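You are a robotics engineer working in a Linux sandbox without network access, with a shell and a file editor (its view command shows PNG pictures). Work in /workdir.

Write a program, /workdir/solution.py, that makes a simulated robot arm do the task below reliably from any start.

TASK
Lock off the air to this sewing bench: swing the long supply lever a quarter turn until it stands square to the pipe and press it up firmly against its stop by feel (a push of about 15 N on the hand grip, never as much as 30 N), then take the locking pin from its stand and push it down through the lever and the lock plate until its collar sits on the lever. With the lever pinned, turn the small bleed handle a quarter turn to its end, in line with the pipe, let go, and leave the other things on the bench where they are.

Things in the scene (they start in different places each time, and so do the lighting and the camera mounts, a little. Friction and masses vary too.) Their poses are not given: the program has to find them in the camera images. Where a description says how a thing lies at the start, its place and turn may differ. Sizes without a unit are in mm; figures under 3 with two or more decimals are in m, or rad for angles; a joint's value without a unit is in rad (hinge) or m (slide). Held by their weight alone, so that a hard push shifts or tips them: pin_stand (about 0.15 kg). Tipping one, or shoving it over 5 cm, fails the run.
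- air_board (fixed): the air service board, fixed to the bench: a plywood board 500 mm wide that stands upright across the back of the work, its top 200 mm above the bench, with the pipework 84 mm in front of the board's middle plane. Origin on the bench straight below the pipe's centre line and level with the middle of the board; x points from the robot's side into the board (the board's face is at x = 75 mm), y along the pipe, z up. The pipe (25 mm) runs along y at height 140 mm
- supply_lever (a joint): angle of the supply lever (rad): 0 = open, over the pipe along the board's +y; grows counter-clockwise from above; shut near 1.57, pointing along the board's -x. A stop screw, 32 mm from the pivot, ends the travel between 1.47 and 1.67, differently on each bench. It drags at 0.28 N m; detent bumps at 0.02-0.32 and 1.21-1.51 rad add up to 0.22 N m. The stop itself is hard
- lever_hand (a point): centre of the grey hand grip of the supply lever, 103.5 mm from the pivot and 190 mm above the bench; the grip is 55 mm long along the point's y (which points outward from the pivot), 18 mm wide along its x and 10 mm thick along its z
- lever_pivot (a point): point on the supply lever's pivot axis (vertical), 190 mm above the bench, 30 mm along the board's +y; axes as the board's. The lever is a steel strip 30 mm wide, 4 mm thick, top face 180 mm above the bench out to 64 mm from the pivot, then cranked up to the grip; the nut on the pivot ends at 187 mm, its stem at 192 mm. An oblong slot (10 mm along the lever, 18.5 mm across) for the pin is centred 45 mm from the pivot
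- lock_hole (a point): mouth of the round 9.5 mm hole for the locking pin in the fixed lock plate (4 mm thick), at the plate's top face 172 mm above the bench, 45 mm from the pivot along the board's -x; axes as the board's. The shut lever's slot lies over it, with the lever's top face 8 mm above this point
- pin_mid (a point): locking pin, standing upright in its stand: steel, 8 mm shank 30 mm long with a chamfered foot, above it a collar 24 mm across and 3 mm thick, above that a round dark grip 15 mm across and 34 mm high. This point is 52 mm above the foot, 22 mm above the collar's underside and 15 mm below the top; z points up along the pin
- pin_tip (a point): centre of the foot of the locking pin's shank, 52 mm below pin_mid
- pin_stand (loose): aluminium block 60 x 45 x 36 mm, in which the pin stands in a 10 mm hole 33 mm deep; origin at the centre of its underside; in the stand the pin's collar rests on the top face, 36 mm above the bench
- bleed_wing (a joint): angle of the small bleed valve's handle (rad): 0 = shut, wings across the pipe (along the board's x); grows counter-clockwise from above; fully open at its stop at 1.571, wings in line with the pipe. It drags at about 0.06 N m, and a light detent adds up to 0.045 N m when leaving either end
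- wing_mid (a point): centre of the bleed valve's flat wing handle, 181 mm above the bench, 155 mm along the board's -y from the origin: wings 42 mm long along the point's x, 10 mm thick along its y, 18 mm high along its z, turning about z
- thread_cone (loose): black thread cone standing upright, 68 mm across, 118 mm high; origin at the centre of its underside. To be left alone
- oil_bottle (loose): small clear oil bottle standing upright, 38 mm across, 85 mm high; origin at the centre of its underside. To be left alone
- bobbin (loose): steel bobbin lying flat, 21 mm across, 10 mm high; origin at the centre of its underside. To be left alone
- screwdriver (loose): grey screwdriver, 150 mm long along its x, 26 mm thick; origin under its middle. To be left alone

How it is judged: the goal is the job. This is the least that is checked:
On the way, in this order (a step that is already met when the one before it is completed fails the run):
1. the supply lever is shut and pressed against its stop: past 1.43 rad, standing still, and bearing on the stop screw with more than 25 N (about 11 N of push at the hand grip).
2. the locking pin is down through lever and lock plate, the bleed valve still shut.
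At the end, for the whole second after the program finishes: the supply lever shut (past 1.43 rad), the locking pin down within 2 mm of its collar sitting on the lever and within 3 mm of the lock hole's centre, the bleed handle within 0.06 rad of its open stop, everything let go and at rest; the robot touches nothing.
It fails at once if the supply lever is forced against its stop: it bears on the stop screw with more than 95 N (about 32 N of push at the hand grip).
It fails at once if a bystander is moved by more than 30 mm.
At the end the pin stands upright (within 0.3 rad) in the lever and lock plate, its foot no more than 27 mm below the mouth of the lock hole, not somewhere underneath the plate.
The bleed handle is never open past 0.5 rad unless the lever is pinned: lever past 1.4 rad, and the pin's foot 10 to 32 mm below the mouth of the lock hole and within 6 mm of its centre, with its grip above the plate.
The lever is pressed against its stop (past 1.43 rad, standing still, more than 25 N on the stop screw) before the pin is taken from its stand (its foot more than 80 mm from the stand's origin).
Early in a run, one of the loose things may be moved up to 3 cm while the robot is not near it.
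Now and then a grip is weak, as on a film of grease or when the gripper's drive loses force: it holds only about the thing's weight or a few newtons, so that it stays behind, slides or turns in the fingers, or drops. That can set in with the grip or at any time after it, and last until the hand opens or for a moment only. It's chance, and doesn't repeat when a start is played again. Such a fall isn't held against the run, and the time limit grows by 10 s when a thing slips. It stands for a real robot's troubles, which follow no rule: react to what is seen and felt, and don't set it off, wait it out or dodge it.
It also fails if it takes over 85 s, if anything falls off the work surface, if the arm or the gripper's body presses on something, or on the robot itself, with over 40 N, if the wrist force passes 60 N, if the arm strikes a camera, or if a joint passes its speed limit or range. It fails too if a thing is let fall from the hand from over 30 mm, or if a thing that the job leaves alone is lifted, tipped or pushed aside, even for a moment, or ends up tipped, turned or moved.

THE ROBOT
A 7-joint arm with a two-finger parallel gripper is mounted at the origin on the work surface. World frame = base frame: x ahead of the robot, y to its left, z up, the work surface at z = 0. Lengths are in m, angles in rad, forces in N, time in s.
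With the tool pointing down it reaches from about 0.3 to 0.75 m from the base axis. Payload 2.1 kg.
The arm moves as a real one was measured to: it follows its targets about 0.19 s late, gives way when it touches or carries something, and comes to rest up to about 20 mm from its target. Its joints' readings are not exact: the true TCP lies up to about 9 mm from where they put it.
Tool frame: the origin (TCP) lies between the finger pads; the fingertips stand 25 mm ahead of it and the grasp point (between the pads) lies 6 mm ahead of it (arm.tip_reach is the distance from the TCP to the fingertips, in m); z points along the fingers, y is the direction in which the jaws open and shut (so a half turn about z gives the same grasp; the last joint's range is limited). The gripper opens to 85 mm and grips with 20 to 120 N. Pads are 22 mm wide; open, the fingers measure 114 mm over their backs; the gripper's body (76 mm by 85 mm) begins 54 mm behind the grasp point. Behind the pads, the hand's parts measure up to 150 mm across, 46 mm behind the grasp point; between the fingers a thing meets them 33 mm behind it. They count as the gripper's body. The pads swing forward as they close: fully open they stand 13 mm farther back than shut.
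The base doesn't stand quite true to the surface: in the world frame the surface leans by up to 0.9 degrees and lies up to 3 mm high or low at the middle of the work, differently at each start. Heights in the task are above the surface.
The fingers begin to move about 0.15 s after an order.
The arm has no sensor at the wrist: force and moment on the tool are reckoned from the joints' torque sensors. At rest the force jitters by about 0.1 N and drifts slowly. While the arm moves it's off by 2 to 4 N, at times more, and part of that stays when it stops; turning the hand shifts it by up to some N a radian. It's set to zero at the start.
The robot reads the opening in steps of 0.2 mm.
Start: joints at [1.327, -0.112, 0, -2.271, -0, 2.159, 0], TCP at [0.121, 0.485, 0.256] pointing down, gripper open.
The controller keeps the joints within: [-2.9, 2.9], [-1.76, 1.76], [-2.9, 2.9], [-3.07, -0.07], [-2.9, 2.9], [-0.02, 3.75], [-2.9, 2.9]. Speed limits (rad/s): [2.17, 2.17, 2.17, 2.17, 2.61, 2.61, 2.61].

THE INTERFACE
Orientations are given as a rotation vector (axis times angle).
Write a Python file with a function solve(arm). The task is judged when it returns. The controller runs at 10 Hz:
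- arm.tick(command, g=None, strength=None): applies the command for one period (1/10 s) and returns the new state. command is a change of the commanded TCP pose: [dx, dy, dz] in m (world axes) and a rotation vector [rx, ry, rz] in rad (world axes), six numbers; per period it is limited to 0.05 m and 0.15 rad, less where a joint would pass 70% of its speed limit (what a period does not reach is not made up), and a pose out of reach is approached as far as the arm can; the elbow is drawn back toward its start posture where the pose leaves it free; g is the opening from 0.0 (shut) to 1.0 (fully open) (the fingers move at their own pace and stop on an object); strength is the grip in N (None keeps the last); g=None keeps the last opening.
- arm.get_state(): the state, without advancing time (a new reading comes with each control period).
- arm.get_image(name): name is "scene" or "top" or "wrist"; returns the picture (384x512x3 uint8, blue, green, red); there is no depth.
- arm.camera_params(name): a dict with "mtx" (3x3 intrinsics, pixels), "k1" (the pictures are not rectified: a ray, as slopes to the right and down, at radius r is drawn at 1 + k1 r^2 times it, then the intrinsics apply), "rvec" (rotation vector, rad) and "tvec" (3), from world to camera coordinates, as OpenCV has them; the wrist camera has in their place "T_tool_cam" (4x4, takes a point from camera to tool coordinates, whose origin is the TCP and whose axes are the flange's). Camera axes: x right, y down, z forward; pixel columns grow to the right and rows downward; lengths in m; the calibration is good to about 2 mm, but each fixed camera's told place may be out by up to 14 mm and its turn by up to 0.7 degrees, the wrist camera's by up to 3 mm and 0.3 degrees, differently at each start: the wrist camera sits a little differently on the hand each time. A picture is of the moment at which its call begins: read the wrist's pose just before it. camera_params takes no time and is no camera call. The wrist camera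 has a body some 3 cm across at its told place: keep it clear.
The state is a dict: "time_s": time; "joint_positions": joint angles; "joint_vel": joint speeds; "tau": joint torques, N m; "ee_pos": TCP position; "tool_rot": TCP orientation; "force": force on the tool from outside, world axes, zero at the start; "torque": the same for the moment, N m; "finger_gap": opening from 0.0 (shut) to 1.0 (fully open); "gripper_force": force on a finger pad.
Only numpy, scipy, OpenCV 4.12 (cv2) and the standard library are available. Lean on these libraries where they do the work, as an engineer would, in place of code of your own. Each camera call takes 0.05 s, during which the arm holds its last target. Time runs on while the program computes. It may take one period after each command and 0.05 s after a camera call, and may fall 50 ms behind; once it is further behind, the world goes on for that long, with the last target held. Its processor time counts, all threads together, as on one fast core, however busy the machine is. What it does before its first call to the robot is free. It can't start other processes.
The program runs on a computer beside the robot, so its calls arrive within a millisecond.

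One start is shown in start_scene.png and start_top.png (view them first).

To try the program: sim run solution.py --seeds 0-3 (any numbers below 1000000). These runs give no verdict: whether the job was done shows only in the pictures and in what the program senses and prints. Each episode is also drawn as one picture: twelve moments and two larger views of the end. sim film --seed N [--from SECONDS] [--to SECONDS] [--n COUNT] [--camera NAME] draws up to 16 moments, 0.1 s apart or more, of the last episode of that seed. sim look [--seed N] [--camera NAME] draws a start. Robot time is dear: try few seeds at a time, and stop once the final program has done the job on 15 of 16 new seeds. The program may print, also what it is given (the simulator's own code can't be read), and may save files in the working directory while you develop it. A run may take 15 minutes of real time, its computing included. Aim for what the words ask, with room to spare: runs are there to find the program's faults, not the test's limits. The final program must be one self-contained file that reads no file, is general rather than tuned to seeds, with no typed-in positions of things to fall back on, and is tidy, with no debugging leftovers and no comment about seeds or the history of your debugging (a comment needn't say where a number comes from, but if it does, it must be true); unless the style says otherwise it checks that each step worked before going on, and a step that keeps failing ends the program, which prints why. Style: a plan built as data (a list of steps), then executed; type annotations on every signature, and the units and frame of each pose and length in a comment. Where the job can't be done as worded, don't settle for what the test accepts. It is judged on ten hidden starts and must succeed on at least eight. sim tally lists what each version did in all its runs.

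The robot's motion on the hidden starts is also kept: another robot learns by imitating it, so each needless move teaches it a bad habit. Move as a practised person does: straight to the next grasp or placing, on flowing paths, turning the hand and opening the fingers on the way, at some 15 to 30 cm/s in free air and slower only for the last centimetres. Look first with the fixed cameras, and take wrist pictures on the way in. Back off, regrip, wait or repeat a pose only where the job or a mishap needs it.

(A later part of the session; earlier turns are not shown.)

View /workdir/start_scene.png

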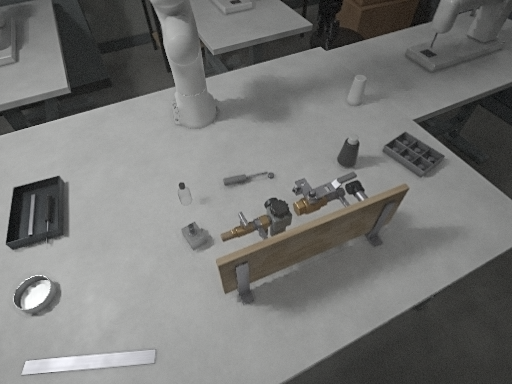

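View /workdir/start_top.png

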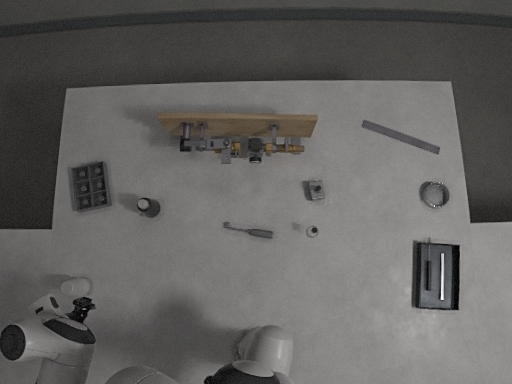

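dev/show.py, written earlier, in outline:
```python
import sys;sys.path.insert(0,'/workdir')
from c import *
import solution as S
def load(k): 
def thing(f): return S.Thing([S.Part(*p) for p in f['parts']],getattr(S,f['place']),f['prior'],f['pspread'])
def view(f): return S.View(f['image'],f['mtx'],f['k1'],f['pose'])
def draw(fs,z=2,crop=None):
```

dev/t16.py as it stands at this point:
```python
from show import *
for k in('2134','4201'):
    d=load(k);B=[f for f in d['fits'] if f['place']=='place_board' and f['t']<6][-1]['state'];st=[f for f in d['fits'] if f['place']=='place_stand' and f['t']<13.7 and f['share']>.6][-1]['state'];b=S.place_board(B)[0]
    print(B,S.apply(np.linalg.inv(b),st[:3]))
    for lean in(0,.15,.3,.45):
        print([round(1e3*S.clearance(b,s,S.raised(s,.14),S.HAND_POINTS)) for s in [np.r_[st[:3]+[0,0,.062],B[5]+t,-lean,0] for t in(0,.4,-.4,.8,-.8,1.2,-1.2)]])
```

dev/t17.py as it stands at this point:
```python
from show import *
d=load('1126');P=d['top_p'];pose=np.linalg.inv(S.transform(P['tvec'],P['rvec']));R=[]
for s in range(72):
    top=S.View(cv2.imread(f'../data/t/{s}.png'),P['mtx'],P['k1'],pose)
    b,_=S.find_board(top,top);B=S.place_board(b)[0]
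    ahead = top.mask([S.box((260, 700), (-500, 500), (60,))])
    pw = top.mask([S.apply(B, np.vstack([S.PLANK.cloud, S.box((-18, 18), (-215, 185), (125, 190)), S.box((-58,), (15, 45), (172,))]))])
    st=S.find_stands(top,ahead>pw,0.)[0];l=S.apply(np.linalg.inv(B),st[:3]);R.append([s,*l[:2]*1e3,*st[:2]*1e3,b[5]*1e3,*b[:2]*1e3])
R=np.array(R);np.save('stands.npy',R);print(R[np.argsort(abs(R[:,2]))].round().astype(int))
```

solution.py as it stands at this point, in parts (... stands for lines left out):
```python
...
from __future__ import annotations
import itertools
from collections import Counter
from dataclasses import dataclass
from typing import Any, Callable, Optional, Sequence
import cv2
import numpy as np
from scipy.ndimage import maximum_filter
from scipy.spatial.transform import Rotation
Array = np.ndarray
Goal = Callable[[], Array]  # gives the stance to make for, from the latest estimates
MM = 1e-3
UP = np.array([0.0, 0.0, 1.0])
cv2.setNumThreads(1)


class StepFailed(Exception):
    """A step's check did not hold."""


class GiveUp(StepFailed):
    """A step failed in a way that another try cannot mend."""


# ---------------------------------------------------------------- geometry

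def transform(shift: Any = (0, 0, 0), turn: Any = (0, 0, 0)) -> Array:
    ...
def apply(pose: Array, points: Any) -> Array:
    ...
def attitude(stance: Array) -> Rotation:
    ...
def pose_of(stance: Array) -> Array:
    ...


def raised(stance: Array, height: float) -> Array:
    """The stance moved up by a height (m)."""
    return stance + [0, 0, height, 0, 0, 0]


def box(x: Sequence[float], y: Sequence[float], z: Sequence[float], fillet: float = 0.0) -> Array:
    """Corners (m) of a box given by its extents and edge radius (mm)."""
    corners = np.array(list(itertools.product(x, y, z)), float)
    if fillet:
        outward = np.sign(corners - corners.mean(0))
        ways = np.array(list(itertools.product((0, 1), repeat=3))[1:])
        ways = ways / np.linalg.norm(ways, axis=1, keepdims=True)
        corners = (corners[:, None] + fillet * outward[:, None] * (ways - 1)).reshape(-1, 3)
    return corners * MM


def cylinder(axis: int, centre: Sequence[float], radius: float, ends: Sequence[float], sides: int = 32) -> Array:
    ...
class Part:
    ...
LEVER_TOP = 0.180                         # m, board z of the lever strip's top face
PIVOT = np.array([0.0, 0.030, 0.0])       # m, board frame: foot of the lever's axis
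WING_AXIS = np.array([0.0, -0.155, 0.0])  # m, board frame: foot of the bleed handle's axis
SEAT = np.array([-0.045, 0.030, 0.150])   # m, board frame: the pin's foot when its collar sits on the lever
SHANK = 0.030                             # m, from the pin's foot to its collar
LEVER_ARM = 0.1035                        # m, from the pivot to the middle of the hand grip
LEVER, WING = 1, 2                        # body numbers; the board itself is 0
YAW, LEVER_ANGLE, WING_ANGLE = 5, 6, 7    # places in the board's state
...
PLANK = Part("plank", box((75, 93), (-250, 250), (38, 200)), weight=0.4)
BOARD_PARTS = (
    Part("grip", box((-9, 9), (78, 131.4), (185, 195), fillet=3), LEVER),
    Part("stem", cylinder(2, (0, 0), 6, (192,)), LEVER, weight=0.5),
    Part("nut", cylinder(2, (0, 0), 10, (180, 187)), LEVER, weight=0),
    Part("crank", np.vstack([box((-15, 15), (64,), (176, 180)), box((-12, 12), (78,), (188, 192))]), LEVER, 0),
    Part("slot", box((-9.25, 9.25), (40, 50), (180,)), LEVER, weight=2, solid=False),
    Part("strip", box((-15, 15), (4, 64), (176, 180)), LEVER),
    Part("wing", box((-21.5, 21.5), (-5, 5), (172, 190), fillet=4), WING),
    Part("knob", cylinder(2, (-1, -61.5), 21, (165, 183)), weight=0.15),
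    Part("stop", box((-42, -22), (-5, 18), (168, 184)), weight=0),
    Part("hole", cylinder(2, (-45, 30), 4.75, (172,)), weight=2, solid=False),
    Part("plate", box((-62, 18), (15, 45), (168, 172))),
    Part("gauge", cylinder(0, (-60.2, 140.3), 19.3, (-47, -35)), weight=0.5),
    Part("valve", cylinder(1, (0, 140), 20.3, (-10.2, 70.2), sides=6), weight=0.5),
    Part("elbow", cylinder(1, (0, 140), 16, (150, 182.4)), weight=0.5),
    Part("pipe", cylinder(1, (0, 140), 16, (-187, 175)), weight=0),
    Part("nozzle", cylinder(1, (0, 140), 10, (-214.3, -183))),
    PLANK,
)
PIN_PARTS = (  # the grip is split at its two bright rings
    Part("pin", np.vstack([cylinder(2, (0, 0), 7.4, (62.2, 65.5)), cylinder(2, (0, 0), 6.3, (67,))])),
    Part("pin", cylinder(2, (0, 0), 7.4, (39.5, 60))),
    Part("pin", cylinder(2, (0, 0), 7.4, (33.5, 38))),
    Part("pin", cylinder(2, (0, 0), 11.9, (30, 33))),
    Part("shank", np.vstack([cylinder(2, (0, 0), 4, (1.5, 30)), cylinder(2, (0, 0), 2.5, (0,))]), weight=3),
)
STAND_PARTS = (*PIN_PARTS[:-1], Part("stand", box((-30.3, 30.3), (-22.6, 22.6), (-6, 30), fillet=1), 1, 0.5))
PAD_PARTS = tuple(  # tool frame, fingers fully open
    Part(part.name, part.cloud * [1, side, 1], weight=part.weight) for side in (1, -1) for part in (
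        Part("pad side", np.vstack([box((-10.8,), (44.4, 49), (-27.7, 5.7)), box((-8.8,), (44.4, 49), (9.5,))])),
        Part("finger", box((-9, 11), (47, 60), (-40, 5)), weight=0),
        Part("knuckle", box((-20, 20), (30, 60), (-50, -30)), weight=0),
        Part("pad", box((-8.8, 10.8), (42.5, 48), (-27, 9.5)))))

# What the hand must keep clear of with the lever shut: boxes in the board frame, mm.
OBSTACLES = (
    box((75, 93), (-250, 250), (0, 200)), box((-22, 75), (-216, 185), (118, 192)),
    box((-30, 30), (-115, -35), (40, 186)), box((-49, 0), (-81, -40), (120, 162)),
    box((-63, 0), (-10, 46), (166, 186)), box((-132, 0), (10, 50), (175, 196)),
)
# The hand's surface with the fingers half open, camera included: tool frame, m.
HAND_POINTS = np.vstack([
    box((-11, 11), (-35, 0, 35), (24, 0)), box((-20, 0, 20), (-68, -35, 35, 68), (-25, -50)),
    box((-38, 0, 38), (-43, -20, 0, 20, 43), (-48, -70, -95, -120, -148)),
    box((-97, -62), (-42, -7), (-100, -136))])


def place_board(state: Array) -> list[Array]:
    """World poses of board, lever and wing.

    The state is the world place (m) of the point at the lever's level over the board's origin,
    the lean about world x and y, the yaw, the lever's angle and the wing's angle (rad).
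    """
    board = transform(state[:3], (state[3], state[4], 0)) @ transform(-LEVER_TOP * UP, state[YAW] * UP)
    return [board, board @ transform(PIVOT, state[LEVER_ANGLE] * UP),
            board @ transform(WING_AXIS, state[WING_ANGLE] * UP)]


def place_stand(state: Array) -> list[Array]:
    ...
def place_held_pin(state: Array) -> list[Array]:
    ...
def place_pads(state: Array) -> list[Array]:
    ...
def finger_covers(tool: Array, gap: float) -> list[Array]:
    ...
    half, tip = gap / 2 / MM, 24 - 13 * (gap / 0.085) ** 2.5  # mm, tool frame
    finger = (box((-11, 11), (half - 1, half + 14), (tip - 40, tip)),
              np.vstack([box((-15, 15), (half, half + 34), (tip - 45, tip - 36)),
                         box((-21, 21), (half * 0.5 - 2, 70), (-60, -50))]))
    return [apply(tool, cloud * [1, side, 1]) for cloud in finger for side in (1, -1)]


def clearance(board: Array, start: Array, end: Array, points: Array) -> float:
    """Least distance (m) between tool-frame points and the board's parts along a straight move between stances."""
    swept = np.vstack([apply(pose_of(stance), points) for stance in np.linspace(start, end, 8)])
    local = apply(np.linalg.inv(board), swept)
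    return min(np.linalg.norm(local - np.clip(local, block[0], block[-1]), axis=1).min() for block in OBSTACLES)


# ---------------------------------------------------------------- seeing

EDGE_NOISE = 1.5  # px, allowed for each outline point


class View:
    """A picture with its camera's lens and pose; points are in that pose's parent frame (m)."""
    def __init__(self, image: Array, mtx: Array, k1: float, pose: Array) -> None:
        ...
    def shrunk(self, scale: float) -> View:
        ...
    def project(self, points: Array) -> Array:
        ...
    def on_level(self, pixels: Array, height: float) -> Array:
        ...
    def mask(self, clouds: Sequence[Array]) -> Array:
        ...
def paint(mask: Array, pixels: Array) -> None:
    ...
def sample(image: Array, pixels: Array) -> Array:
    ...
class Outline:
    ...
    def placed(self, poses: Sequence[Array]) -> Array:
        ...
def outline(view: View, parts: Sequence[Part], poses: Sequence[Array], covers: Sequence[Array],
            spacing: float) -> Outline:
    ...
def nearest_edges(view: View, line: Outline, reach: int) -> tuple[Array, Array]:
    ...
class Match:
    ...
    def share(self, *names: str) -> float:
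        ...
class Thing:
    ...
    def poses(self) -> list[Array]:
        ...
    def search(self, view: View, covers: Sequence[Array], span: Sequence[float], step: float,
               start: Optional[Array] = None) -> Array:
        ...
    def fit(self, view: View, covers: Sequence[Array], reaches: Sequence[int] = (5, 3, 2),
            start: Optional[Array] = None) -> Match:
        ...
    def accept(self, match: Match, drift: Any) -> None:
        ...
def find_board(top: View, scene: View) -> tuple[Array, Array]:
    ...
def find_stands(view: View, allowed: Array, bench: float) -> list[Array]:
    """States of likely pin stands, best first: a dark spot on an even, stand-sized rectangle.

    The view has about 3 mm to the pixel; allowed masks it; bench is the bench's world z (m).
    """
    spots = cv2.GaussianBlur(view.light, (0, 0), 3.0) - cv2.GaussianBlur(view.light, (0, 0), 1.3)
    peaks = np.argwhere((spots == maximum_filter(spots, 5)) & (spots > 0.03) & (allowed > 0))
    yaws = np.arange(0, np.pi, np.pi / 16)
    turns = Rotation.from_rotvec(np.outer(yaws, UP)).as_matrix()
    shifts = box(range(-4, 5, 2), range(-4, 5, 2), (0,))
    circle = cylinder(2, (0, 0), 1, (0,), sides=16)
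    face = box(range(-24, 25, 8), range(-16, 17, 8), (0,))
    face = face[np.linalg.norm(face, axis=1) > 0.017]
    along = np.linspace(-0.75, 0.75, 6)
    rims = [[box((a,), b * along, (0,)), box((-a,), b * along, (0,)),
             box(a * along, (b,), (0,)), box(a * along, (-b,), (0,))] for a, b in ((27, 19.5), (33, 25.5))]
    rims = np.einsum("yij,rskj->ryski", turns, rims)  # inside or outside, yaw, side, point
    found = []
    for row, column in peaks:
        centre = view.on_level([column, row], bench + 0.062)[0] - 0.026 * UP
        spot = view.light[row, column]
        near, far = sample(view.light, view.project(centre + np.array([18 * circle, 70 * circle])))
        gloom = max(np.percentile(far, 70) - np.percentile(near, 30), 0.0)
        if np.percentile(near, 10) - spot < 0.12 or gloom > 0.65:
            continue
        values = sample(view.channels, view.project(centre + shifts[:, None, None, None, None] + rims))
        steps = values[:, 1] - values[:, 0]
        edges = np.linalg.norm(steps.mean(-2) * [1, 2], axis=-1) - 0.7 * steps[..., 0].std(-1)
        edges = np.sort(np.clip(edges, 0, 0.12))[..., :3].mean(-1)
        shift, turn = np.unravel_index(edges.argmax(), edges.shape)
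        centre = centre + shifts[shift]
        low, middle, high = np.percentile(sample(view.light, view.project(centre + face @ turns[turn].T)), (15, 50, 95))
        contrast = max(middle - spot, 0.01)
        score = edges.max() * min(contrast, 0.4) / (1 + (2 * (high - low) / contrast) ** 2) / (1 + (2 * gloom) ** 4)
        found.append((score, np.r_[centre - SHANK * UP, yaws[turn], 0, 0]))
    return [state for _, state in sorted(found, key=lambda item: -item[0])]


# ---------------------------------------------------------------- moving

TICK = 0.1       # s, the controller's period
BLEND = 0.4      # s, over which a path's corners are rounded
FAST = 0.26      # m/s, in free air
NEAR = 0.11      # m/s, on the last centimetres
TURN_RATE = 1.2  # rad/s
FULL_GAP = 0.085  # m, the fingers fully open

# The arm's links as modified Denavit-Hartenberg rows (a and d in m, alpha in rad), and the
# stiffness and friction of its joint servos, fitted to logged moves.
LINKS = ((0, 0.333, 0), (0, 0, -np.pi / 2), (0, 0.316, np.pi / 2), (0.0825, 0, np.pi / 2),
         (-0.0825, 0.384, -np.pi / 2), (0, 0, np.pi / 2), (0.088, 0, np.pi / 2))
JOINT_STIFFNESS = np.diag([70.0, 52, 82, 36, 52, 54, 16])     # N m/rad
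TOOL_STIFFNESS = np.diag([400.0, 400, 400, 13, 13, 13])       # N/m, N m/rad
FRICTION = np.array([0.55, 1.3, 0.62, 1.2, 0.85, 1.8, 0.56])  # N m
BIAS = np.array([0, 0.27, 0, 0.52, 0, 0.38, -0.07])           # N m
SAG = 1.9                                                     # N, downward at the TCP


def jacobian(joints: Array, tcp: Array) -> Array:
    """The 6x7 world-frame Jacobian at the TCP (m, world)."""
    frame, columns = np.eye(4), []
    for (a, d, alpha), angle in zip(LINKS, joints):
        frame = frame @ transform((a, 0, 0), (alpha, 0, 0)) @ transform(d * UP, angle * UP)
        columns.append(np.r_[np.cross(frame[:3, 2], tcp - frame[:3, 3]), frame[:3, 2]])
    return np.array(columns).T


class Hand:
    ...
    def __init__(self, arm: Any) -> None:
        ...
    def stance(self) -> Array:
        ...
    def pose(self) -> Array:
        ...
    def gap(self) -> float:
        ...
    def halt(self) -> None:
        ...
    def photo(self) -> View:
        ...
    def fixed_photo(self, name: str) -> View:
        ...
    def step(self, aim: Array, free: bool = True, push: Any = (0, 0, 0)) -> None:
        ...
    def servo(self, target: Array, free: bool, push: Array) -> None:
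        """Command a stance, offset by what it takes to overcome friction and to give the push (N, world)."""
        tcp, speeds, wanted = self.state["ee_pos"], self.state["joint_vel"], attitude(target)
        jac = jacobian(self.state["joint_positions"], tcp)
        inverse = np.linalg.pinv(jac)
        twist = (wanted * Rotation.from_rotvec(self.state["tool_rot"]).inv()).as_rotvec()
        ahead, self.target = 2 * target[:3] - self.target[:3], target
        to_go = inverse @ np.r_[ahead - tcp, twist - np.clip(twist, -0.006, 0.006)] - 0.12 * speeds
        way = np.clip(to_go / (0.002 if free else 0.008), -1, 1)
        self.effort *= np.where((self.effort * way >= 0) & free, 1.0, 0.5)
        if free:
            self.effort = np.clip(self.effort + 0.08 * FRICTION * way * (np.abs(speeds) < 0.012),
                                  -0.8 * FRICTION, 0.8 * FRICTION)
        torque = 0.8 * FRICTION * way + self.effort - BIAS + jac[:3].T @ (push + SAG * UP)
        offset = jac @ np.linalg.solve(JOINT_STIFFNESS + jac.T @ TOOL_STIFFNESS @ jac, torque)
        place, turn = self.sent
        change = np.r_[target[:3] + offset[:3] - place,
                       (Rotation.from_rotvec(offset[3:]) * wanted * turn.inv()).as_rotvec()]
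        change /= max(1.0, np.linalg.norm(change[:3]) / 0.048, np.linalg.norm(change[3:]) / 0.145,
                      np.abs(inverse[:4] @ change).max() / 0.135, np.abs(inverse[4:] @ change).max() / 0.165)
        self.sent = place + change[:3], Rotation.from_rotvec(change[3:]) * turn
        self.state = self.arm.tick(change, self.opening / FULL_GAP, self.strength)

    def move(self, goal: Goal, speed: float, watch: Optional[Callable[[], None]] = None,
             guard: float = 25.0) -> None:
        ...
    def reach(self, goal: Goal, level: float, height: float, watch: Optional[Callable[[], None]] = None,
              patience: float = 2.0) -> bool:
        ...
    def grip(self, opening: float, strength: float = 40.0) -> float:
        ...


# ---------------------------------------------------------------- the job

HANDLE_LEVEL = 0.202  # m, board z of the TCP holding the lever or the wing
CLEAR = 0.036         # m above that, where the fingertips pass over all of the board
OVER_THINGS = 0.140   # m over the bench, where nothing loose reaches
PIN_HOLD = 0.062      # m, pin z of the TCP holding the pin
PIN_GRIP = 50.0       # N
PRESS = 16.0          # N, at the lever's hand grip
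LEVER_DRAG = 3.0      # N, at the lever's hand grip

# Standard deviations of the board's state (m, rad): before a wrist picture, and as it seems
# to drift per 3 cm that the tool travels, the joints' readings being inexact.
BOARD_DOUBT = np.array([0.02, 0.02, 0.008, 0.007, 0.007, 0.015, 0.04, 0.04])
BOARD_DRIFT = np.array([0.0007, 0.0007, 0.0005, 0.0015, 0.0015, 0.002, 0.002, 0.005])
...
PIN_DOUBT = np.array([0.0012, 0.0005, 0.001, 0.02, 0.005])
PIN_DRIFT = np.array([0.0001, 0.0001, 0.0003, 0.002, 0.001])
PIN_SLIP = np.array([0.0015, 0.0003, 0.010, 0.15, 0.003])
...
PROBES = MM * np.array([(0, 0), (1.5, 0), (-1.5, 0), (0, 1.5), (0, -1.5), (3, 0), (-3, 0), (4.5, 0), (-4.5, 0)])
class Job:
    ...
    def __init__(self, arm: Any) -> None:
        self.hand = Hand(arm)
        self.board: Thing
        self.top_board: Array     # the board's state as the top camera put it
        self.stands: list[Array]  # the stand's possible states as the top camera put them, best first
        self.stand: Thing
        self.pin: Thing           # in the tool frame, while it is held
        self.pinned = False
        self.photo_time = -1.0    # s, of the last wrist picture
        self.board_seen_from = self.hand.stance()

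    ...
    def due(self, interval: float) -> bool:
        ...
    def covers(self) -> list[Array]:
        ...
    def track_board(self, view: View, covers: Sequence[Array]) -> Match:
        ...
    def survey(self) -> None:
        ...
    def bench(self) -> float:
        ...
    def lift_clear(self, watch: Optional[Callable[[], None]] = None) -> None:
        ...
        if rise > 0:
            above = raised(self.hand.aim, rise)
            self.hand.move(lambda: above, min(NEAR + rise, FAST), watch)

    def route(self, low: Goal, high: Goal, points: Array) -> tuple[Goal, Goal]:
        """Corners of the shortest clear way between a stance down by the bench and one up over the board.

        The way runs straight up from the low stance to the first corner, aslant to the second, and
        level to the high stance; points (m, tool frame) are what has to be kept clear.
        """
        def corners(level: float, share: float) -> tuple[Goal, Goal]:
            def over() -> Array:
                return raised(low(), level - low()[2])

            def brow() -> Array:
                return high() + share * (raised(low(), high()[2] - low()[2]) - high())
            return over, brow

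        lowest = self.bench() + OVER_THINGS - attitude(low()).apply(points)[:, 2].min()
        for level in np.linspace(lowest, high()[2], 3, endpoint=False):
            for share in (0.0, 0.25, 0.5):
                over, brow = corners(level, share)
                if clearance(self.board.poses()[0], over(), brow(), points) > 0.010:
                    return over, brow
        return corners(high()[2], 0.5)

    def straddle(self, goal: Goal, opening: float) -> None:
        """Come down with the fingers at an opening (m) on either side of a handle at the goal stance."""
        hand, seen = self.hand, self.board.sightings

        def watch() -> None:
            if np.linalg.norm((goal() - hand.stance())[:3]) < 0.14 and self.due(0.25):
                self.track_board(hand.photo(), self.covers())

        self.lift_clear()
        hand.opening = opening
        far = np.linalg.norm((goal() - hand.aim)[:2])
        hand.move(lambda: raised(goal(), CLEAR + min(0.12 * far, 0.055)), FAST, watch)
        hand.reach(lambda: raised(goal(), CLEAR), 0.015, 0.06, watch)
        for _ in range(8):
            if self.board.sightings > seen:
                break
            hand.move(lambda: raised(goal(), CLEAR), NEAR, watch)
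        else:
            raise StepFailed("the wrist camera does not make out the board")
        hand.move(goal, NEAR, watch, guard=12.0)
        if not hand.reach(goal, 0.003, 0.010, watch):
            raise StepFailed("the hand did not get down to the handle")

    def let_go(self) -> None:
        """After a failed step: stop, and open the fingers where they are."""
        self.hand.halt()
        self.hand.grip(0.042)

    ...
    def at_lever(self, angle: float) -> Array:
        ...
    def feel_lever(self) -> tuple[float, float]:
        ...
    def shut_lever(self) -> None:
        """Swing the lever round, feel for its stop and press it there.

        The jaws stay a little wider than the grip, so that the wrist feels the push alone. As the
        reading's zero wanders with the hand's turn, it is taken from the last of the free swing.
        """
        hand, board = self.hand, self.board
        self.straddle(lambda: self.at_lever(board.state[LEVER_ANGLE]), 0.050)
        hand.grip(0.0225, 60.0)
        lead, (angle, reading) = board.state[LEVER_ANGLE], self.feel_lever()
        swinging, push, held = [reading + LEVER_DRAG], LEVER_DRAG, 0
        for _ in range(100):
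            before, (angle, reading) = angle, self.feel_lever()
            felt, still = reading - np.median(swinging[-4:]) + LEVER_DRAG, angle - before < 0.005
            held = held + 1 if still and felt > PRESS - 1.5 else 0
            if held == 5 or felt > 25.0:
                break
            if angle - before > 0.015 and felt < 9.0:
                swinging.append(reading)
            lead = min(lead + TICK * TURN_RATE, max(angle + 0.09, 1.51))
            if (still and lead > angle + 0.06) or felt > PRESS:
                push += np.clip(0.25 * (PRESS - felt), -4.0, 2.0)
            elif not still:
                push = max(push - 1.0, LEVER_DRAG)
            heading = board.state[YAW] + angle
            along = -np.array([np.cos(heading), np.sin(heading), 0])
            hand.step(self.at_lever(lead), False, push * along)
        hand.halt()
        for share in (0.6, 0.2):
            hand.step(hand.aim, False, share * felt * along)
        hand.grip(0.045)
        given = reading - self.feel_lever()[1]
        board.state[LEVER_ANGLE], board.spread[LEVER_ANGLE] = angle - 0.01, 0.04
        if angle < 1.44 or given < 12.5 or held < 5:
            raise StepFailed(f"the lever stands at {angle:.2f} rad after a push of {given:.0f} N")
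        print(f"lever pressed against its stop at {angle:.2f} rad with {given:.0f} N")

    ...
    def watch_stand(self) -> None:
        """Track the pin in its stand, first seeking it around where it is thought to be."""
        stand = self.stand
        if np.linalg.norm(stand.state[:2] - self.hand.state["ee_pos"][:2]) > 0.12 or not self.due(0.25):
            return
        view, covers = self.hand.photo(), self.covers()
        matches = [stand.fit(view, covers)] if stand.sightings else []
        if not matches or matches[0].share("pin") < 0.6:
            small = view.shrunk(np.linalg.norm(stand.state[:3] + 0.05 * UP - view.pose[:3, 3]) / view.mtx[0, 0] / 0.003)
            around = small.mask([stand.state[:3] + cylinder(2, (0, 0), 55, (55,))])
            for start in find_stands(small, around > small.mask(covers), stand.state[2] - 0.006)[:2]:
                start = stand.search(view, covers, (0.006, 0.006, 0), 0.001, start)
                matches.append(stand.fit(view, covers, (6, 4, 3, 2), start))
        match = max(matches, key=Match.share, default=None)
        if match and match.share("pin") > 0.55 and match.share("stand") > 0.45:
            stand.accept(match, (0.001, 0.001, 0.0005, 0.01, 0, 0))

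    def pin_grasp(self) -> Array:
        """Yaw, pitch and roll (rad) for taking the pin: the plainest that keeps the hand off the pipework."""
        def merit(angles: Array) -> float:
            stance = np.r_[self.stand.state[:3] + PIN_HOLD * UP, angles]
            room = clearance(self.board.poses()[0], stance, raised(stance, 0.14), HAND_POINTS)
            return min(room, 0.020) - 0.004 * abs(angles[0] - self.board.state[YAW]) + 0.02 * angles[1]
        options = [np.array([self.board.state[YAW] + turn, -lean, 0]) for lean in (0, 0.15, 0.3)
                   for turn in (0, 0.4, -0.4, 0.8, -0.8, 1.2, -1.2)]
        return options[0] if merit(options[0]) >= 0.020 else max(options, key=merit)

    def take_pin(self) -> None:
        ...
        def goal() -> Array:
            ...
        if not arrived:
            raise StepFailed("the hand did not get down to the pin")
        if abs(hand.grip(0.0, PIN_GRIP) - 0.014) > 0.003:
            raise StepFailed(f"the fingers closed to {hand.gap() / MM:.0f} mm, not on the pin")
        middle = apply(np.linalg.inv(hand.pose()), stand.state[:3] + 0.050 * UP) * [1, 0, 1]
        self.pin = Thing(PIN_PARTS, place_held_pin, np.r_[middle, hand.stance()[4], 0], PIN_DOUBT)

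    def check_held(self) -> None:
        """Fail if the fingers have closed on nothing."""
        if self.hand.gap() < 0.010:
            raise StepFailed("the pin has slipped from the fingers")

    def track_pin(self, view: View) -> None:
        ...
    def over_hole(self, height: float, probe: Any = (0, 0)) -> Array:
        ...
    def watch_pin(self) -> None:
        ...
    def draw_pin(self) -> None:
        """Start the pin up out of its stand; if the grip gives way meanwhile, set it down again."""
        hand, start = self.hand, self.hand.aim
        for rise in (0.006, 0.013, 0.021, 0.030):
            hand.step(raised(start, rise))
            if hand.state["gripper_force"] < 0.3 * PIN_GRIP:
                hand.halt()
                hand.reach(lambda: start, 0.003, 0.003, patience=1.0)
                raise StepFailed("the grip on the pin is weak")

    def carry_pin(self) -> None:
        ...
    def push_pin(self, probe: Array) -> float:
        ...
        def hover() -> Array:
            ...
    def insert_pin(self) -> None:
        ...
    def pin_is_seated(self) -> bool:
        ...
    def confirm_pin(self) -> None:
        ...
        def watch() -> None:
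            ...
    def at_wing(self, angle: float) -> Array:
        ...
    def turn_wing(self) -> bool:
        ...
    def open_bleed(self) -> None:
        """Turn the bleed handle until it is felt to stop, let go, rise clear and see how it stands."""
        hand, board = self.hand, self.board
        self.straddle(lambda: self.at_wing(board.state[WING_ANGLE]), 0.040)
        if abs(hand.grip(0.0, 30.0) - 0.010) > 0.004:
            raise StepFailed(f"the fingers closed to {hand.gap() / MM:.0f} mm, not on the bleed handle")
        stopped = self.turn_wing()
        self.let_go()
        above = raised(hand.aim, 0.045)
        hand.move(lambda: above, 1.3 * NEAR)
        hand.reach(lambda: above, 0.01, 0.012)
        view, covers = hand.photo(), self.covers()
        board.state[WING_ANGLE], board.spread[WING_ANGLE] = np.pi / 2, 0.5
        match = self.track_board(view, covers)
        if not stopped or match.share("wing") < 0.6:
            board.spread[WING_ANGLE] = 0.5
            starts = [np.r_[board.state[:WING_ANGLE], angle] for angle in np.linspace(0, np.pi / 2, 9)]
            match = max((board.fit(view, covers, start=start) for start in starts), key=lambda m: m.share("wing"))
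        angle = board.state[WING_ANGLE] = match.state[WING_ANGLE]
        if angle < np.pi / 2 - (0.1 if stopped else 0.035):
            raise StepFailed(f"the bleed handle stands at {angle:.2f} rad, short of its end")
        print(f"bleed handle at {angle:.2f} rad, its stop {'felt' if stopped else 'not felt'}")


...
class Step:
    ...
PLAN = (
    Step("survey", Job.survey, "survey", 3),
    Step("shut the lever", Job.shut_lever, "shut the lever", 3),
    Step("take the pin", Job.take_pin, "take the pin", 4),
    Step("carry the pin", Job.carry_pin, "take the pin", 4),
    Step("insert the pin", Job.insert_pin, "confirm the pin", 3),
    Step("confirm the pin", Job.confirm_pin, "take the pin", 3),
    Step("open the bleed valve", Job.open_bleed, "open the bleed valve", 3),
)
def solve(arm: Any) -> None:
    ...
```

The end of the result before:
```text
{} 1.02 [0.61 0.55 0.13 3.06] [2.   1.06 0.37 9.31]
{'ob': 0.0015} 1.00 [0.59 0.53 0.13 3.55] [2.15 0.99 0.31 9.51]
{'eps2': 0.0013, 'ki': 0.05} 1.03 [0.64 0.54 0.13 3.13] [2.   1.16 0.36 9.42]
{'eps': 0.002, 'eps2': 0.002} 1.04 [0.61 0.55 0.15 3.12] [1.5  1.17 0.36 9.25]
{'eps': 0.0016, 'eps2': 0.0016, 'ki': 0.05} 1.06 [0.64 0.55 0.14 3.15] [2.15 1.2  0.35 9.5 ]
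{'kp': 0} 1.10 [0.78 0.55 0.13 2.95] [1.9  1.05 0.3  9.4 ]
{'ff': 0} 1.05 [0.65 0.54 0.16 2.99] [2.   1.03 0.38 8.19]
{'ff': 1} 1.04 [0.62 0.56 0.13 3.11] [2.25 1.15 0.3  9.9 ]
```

```bash
cd /workdir/dev; cat > t22.py <<'E'
from show import *
d=load('1126');P=d['top_p'];pose=np.linalg.inv(S.transform(P['tvec'],P['rvec']));R=np.load('stands.npy');ims=[]
g=np.mgrid[-80:80,-80:80].transpose(1,2,0)*-.002
for r in R:
    top=S.View(cv2.imread(f'../data/t/{int(r[0])}.png'),P['mtx'],P['k1'],pose)
    px=top.project(np.dstack([g+r[3:5]*1e-3,np.full((160,160),.03)])).astype(np.float32);im=cv2.remap(top.image,px,None,cv2.INTER_LINEAR)
    im=cv2.convertScaleAbs(im,alpha=150/np.median(im));cv2.circle(im,(80,80),45,(0,0,255));cv2.putText(im,str(int(r[0])),(2,12),0,.4,(0,255,255));ims.append(im)
mont(ims,9)
E
python3 t22.py
```

View /tmp/a.png

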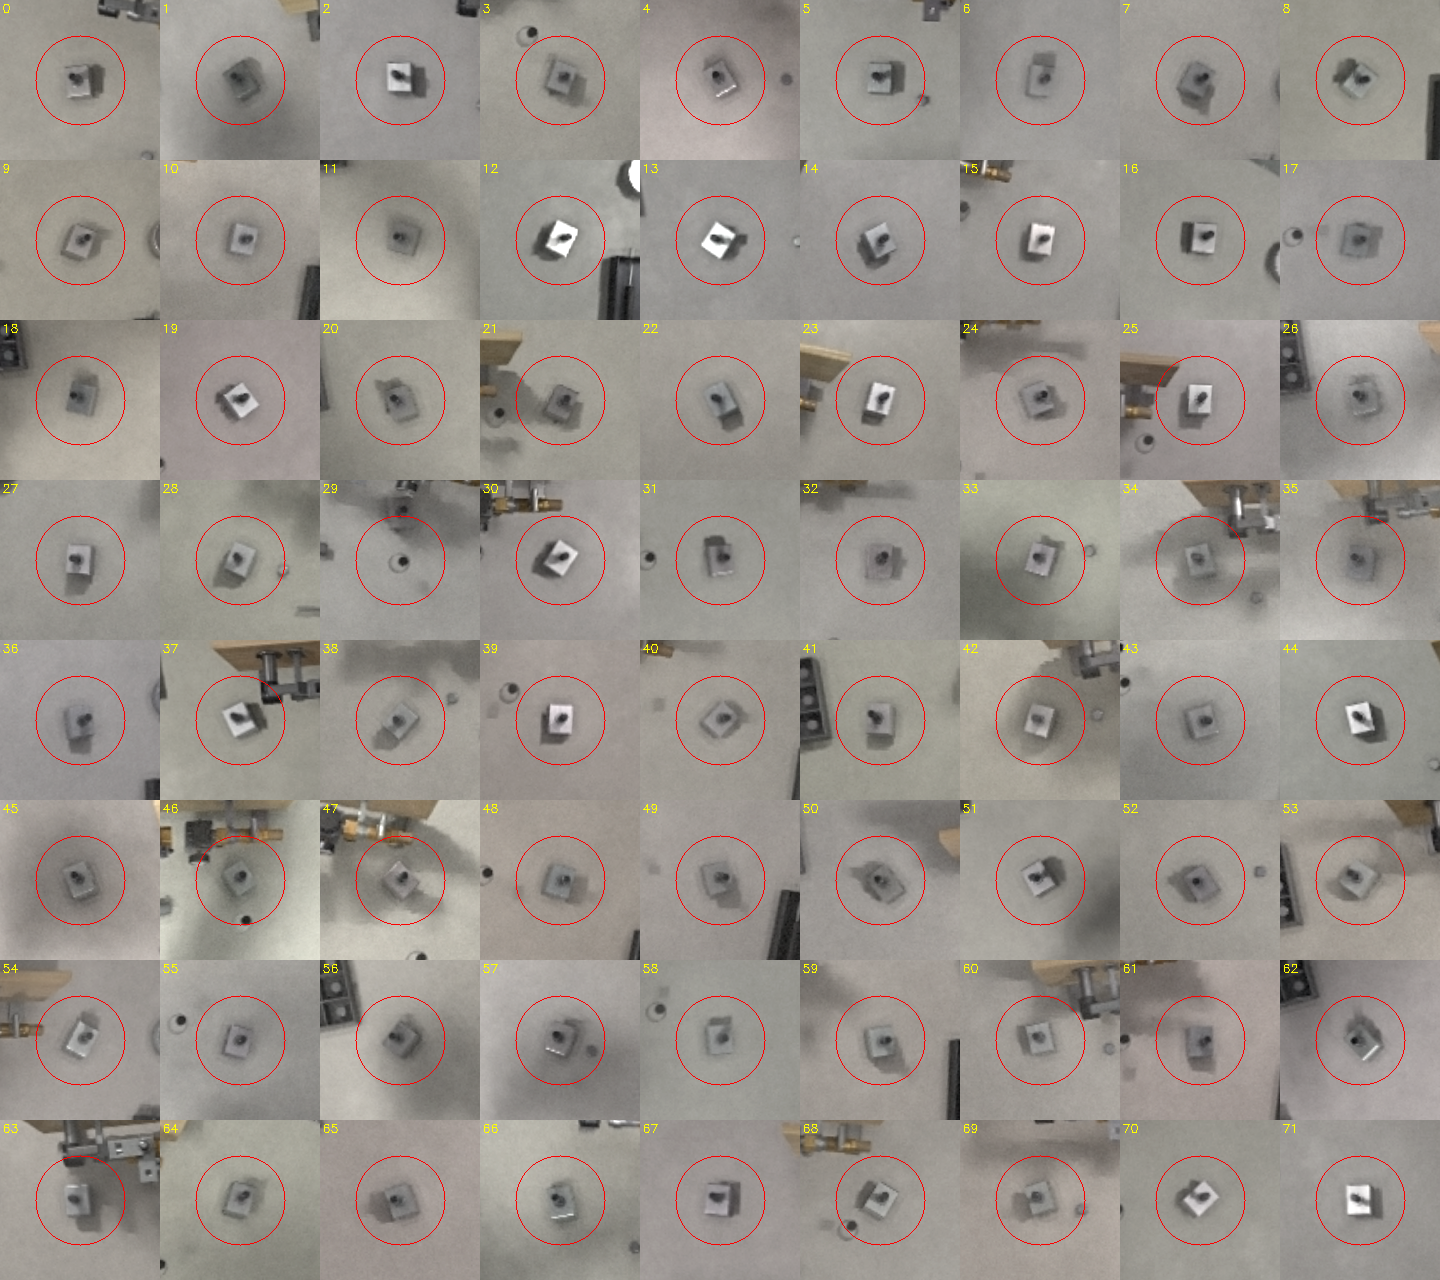

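```bash
cd /workdir; cp solution.py dev/v3.py; cat > dev/ed.py <<'E'
class Ed:
    def __init__(s): s.s=open('/workdir/solution.py').read()
    def rep(s,a,b):
        assert s.s.count(a)==1,(s.s.count(a),a);s.s=s.s.replace(a,b)
    def span(s,a,b,new):
        assert s.s.count(a)==1,(s.s.count(a),a);i=s.s.index(a);j=s.s.index(b,i+1);s.s=s.s[:i]+new+s.s[j:]
    def save(s): open('/workdir/solution.py','w').write(s.s)
E
cd dev; python3 - <<'E'
from ed import Ed
e=Ed()
e.rep('''def box(x:''','''def withdrawn(stance: Array, height: float) -> Array:
    """The stance moved up by a height (m): straight up for the first 45 mm, then back along the fingers."""
    fingers = attitude(stance).apply(UP)
    return stance + np.r_[fingers[:2] / fingers[2] * max(height - 0.045, 0), height, 0, 0, 0]


def box(x:''')
e.span('OBSTACLES = (','def place_board','''OBSTACLES = (
    box((75, 93), (-250, 250), (0, 200)), box((-20, 75), (-216, 185), (120, 160)),
    box((-22, 22), (-177, -133), (150, 190)), box((-30, 30), (-95, -30), (40, 186)),
    box((-47, 0), (-80, -40), (121, 160)), box((-43, 0), (-6, 20), (166, 186)),
    box((-132, 20), (14, 46), (166, 196)),
)
# The hand's surface with the fingers half open, camera included: tool frame, m.
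HAND_POINTS = np.vstack([
    box((-11, 11), (-35, 0, 35), (24, 0)), box((-20, 0, 20), (-70, -50, -25, 25, 50, 70), (-25, -50)),
    box((-42, 0, 42), (-43, -20, 0, 20, 43), (-48, -70, -95, -120, -148)),
    box((-97, -62), (-42, -7), (-100, -136))])


''')
e.span('def clearance(','# ---------------------------------------------------------------- seeing','''def clearance(board: Array, stances: Sequence[Array], points: Array) -> float:
    """Least distance (m, negative inside) of tool-frame points from the board's parts over some stances."""
    local = apply(np.linalg.inv(board), np.vstack([apply(pose_of(stance), points) for stance in stances]))
    beyond = np.array([np.maximum(block[0] - local, local - block[-1]) for block in OBSTACLES])
    return float((np.linalg.norm(np.maximum(beyond, 0), axis=2) + np.minimum(beyond.max(2), 0)).min())


''')
e.span('JOINT_STIFFNESS =','def jacobian','''JOINT_STIFFNESS = np.diag([67.0, 47, 88, 21, 55, 55, 11])        # N m/rad
TOOL_STIFFNESS = np.diag([350.0, 350, 350, 10, 10, 10])          # N/m, N m/rad
FRICTION = np.array([0.44, 1.06, 0.96, 0.81, 1.1, 1.8, 0.43])    # N m
BIAS = np.array([-0.28, 0.22, -0.08, 0.36, -0.09, 0.47, -0.06])  # N m
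SAG = 1.6                                                        # N, downward at the TCP


''')
e.span('        ahead, self.target =','        place, turn = self.sent','''        ahead, self.target = 1.5 * target[:3] - 0.5 * self.target[:3], target
        velocity = jac @ speeds
        elbow = speeds - inverse @ velocity  # rad/s, the joints' motion that leaves the tool in place
        miss = np.r_[ahead - tcp, twist] - 0.115 * velocity
        to_go = inverse @ miss
        way = np.clip((to_go + 0.27 * elbow) / (0.0013 if free else 0.008), -1, 1)
        self.effort *= np.where((self.effort * to_go >= 0) & free, 1.0, 0.55)
        stuck = (np.abs(speeds - elbow) < 0.009) & free
        self.effort = np.clip(self.effort + 0.065 * FRICTION * stuck * np.clip(to_go / 0.0027, -1, 1),
                              -0.8 * FRICTION, 0.8 * FRICTION)
        torque = 0.8 * FRICTION * way + self.effort - BIAS + jac[:3].T @ (push + SAG * UP)
        offset = jac @ np.linalg.solve(JOINT_STIFFNESS + jac.T @ TOOL_STIFFNESS @ jac, torque)
        offset[:2] += 0.35 * free * np.clip(miss[:2], -0.003, 0.003)
''')
e.rep("PIN_HOLD = 0.062      # m, pin z of the TCP holding the pin\n","")
e.rep("        self.stand: Thing\n","        self.stand: Optional[Thing] = None\n")
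e.rep('''        The way runs straight up from the low stance''','''        The way runs up from the low stance''')
e.rep("return raised(low(), level - low()[2])","return withdrawn(low(), level - low()[2])")
e.rep("share * (raised(low(), high()[2] - low()[2]) - high())","share * (withdrawn(low(), high()[2] - low()[2]) - high())")
e.rep("clearance(self.board.poses()[0], over(), brow(), points)","clearance(self.board.poses()[0], np.linspace(over(), brow(), 8), points)")
e.rep('''def straddle(self, goal: Goal, opening: float) -> None:
        """Come down with the fingers at an opening (m) on either side of a handle at the goal stance."""''','''def straddle(self, goal: Goal, opening: float, within: float) -> None:
        """Come down to within a distance (m) of a stance, the fingers at an opening (m) on either side of a handle."""''')
e.rep("hand.reach(goal, 0.003, 0.010, watch)","hand.reach(goal, within, 0.015, watch)")
e.rep("board.state[LEVER_ANGLE]), 0.050)","board.state[LEVER_ANGLE]), 0.050, 0.005)")
e.rep("board.state[WING_ANGLE]), 0.040)","board.state[WING_ANGLE]), 0.040, 0.003)")
e.rep("felt > PRESS - 1.5 else","felt > PRESS - 1.0 else")
e.span("            lead = min(lead + TICK * TURN_RATE, max(angle + 0.09","        hand.halt()",'''            lead = min(lead + TICK * (TURN_RATE if lead < 1.32 else 0.35), max(angle + 0.11, 1.54))
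            if (still and lead > 1.5) or felt > PRESS:
                push += np.clip(0.25 * (PRESS - felt), -4.0, 2.0)
            elif not still:
                push = max(push - 1.0, LEVER_DRAG + 1.0)
            heading = board.state[YAW] + angle
            along = -np.array([np.cos(heading), np.sin(heading), 0])
            square = self.at_lever(min(lead, max(angle, 1.48)))  # keeps the pads flat on the grip at the stop
            hand.step(np.r_[self.at_lever(lead)[:3], square[3:]], False, push * along)
''')
e.rep('''        if not matches or matches[0].share("pin") < 0.6:
            small =''','''        if not matches or matches[0].share("pin") < 0.6:
            small =''')
e.rep('''            for start in find_stands(small, around > small.mask(covers), stand.state[2] - 0.006)[:2]:
''','''            starts = find_stands(small, around > small.mask(covers), stand.state[2] - 0.006)
            for start in [stand.state, *starts[:1]] if stand.sightings else starts[:2]:
''')
e.span("    def pin_grasp(","    def check_held",'''    def at_stand(self, angles: Array) -> Array:
        """The stance with a yaw, pitch and roll (rad) that has the standing pin's grip between the pads."""
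        stance = np.r_[self.stand.state[:3] + 0.050 * UP, angles]
        stance[:3] -= attitude(stance).apply(0.012 * UP)
        return stance

    def pin_grasp(self) -> Array:
        """Yaw, pitch and roll (rad) for taking the pin: the plainest that keeps the hand off the pipework."""
        board, yaw, enough = self.board.poses()[0], self.board.state[YAW], 0.018

        def merit(angles: Array) -> float:
            way = [withdrawn(self.at_stand(angles), height) for height in (0, 0.025, 0.05, 0.08, 0.11)]
            return min(clearance(board, way, HAND_POINTS), enough) - 0.006 * abs(angles[0] - yaw) + 0.02 * angles[1]
        options = [np.array([yaw + turn, -lean, 0]) for lean in (0, 0.25, 0.5) for turn in (0, 0.4, -0.4, 0.8, -0.8)]
        return options[0] if merit(options[0]) >= enough else max(options, key=merit)

    def take_pin(self) -> None:
        """Go over the stand, making sure of it on the way, and grip the pin."""
        hand = self.hand
        if self.stand is None:
            if not self.stands:
                raise GiveUp("no place is left where the pin could be")
            state = self.stands.pop(0) + np.r_[self.board.state[:3] - self.top_board[:3], 0, 0, 0]
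            self.stand = Thing(STAND_PARTS, place_stand, state, np.array([0.03, 0.03, 0.005, 0.3, 0.0007, 0.0007]))
        stand, seen, angles = self.stand, self.stand.sightings, self.pin_grasp()
        stand.spread = np.hypot(stand.spread, (0.004, 0.004, 0.002, 0.1, 0, 0))

        def goal(height: float = 0.0) -> Array:
            return withdrawn(self.at_stand(angles), height)

        hand.opening = 0.045
        if np.linalg.norm((goal() - hand.aim)[:2]) > 0.03:
            self.lift_clear()
            start = hand.aim
            over, brow = self.route(goal, lambda: start, HAND_POINTS)
            hand.move(brow, FAST, self.watch_stand)
            hand.move(over, FAST, self.watch_stand)
        above = hand.aim[2] - goal()[2]
        for _ in range(12):
            if stand.sightings > seen:
                break
            hand.move(lambda: goal(above), NEAR, self.watch_stand)
        else:
            if seen:
                raise PinLost("the pin is no longer in its stand")
            self.stand = None
            raise StepFailed("the pin is not in the place that was tried")
        if above > 0.045:
            angles = self.pin_grasp()
            hand.move(lambda: goal(0.035), 0.7 * FAST, self.watch_stand)
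            hand.reach(lambda: goal(0.035), 0.008 - 0.04 * angles[1], 0.07, self.watch_stand)
        hand.move(goal, NEAR, self.watch_stand, guard=12.0)
        if not hand.reach(goal, 0.002, 0.003, self.watch_stand):
            raise StepFailed("the hand did not get down to the pin")
        self.grip_pin(transform(stand.state[:3]))

    def grip_pin(self, pose: Array) -> None:
        """Close the fingers on the pin, which is at a pose in the world, and note how it sits in them."""
        hand = self.hand
        if abs(hand.grip(0.0, PIN_GRIP) - 0.014) > 0.003:
            raise StepFailed(f"the fingers closed to {hand.gap() / MM:.0f} mm, not on the pin")
        held = np.linalg.inv(hand.pose()) @ pose
        pitch = np.arctan2(-held[0, 2], -held[2, 2])
        self.pin = Thing(PIN_PARTS, place_held_pin, np.r_[apply(held, 0.050 * UP) * [1, 0, 1], pitch, 0], PIN_DOUBT)

''')
e.rep('''class GiveUp(''','''class PinLost(StepFailed):
    """The pin is not where it was put, or no longer in the hand."""


class GiveUp(''')
e.rep("for rise in (0.006, 0.013, 0.021, 0.030):","for rise in (0.006, 0.014, 0.026, 0.045):")
e.save()
E
cat > t16.py <<'E'
from show import *
import time
R=np.load('stands.npy');R[0,1:3]=-71,-68
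for r in R:
    j=S.Job.__new__(S.Job);j.board=S.Thing([],S.place_board,np.array([.55,0,.18,0,0,0,1.57,0]),0);j.stand=S.Thing([],S.place_stand,np.r_[.55+r[1]*1e-3,r[2]*1e-3,.006,0,0,0],0)
    if int(r[0])==29:j.stand.state[:2]=.55-.071,-.068
    t=time.time();a=j.pin_grasp();t=time.time()-t;c=lambda a:S.clearance(j.board.poses()[0],[S.withdrawn(j.at_stand(a),h) for h in np.linspace(0,.14,15)],S.HAND_POINTS)
    if a.any():print(r[:3].round(),a,'%.0f %.0f'%(c(a)*1e3,c(a*0)*1e3),'%.0f ms'%(t*1e3))
s=np.array([.5,0,.06,.3,-.4,0]);held=np.linalg.inv(S.pose_of(s));p=np.arctan2(-held[0,2],-held[2,2]);print(p,(S.pose_of(s)@S.place_held_pin(np.array([0,0,0,p,0]))[0])[:3,2])
E
python3 t16.py
```

```text
[  0. -71. -68.] [ 0.  -0.5  0. ] 12 -12 11 ms
[  25.   60. -323.] [0.4 0.  0. ] 17 3 11 ms
[  29. -163.  -93.] [ 0.  -0.5  0. ] 12 -12 10 ms
[ 34. -26. 254.] [-0.4  -0.25  0.  ] 19 -1 10 ms
[ 35. -49. 233.] [-0.4  -0.25  0.  ] 22 5 11 ms
[ 37. -22. 255.] [-0.4  -0.25  0.  ] 20 -0 11 ms
[  46.  -57. -148.] [ 0.  -0.5  0. ] 11 -7 11 ms
[  47.  -47. -219.] [ 0.  -0.5  0. ] 16 -15 10 ms
[ 63. -61. 194.] [ 0.   -0.25  0.  ] 15 -1 10 ms
[  68.  -72. -260.] [0.4 0.  0. ] 24 11 10 ms
-0.3999999999999999 [0. 0. 1.]
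```

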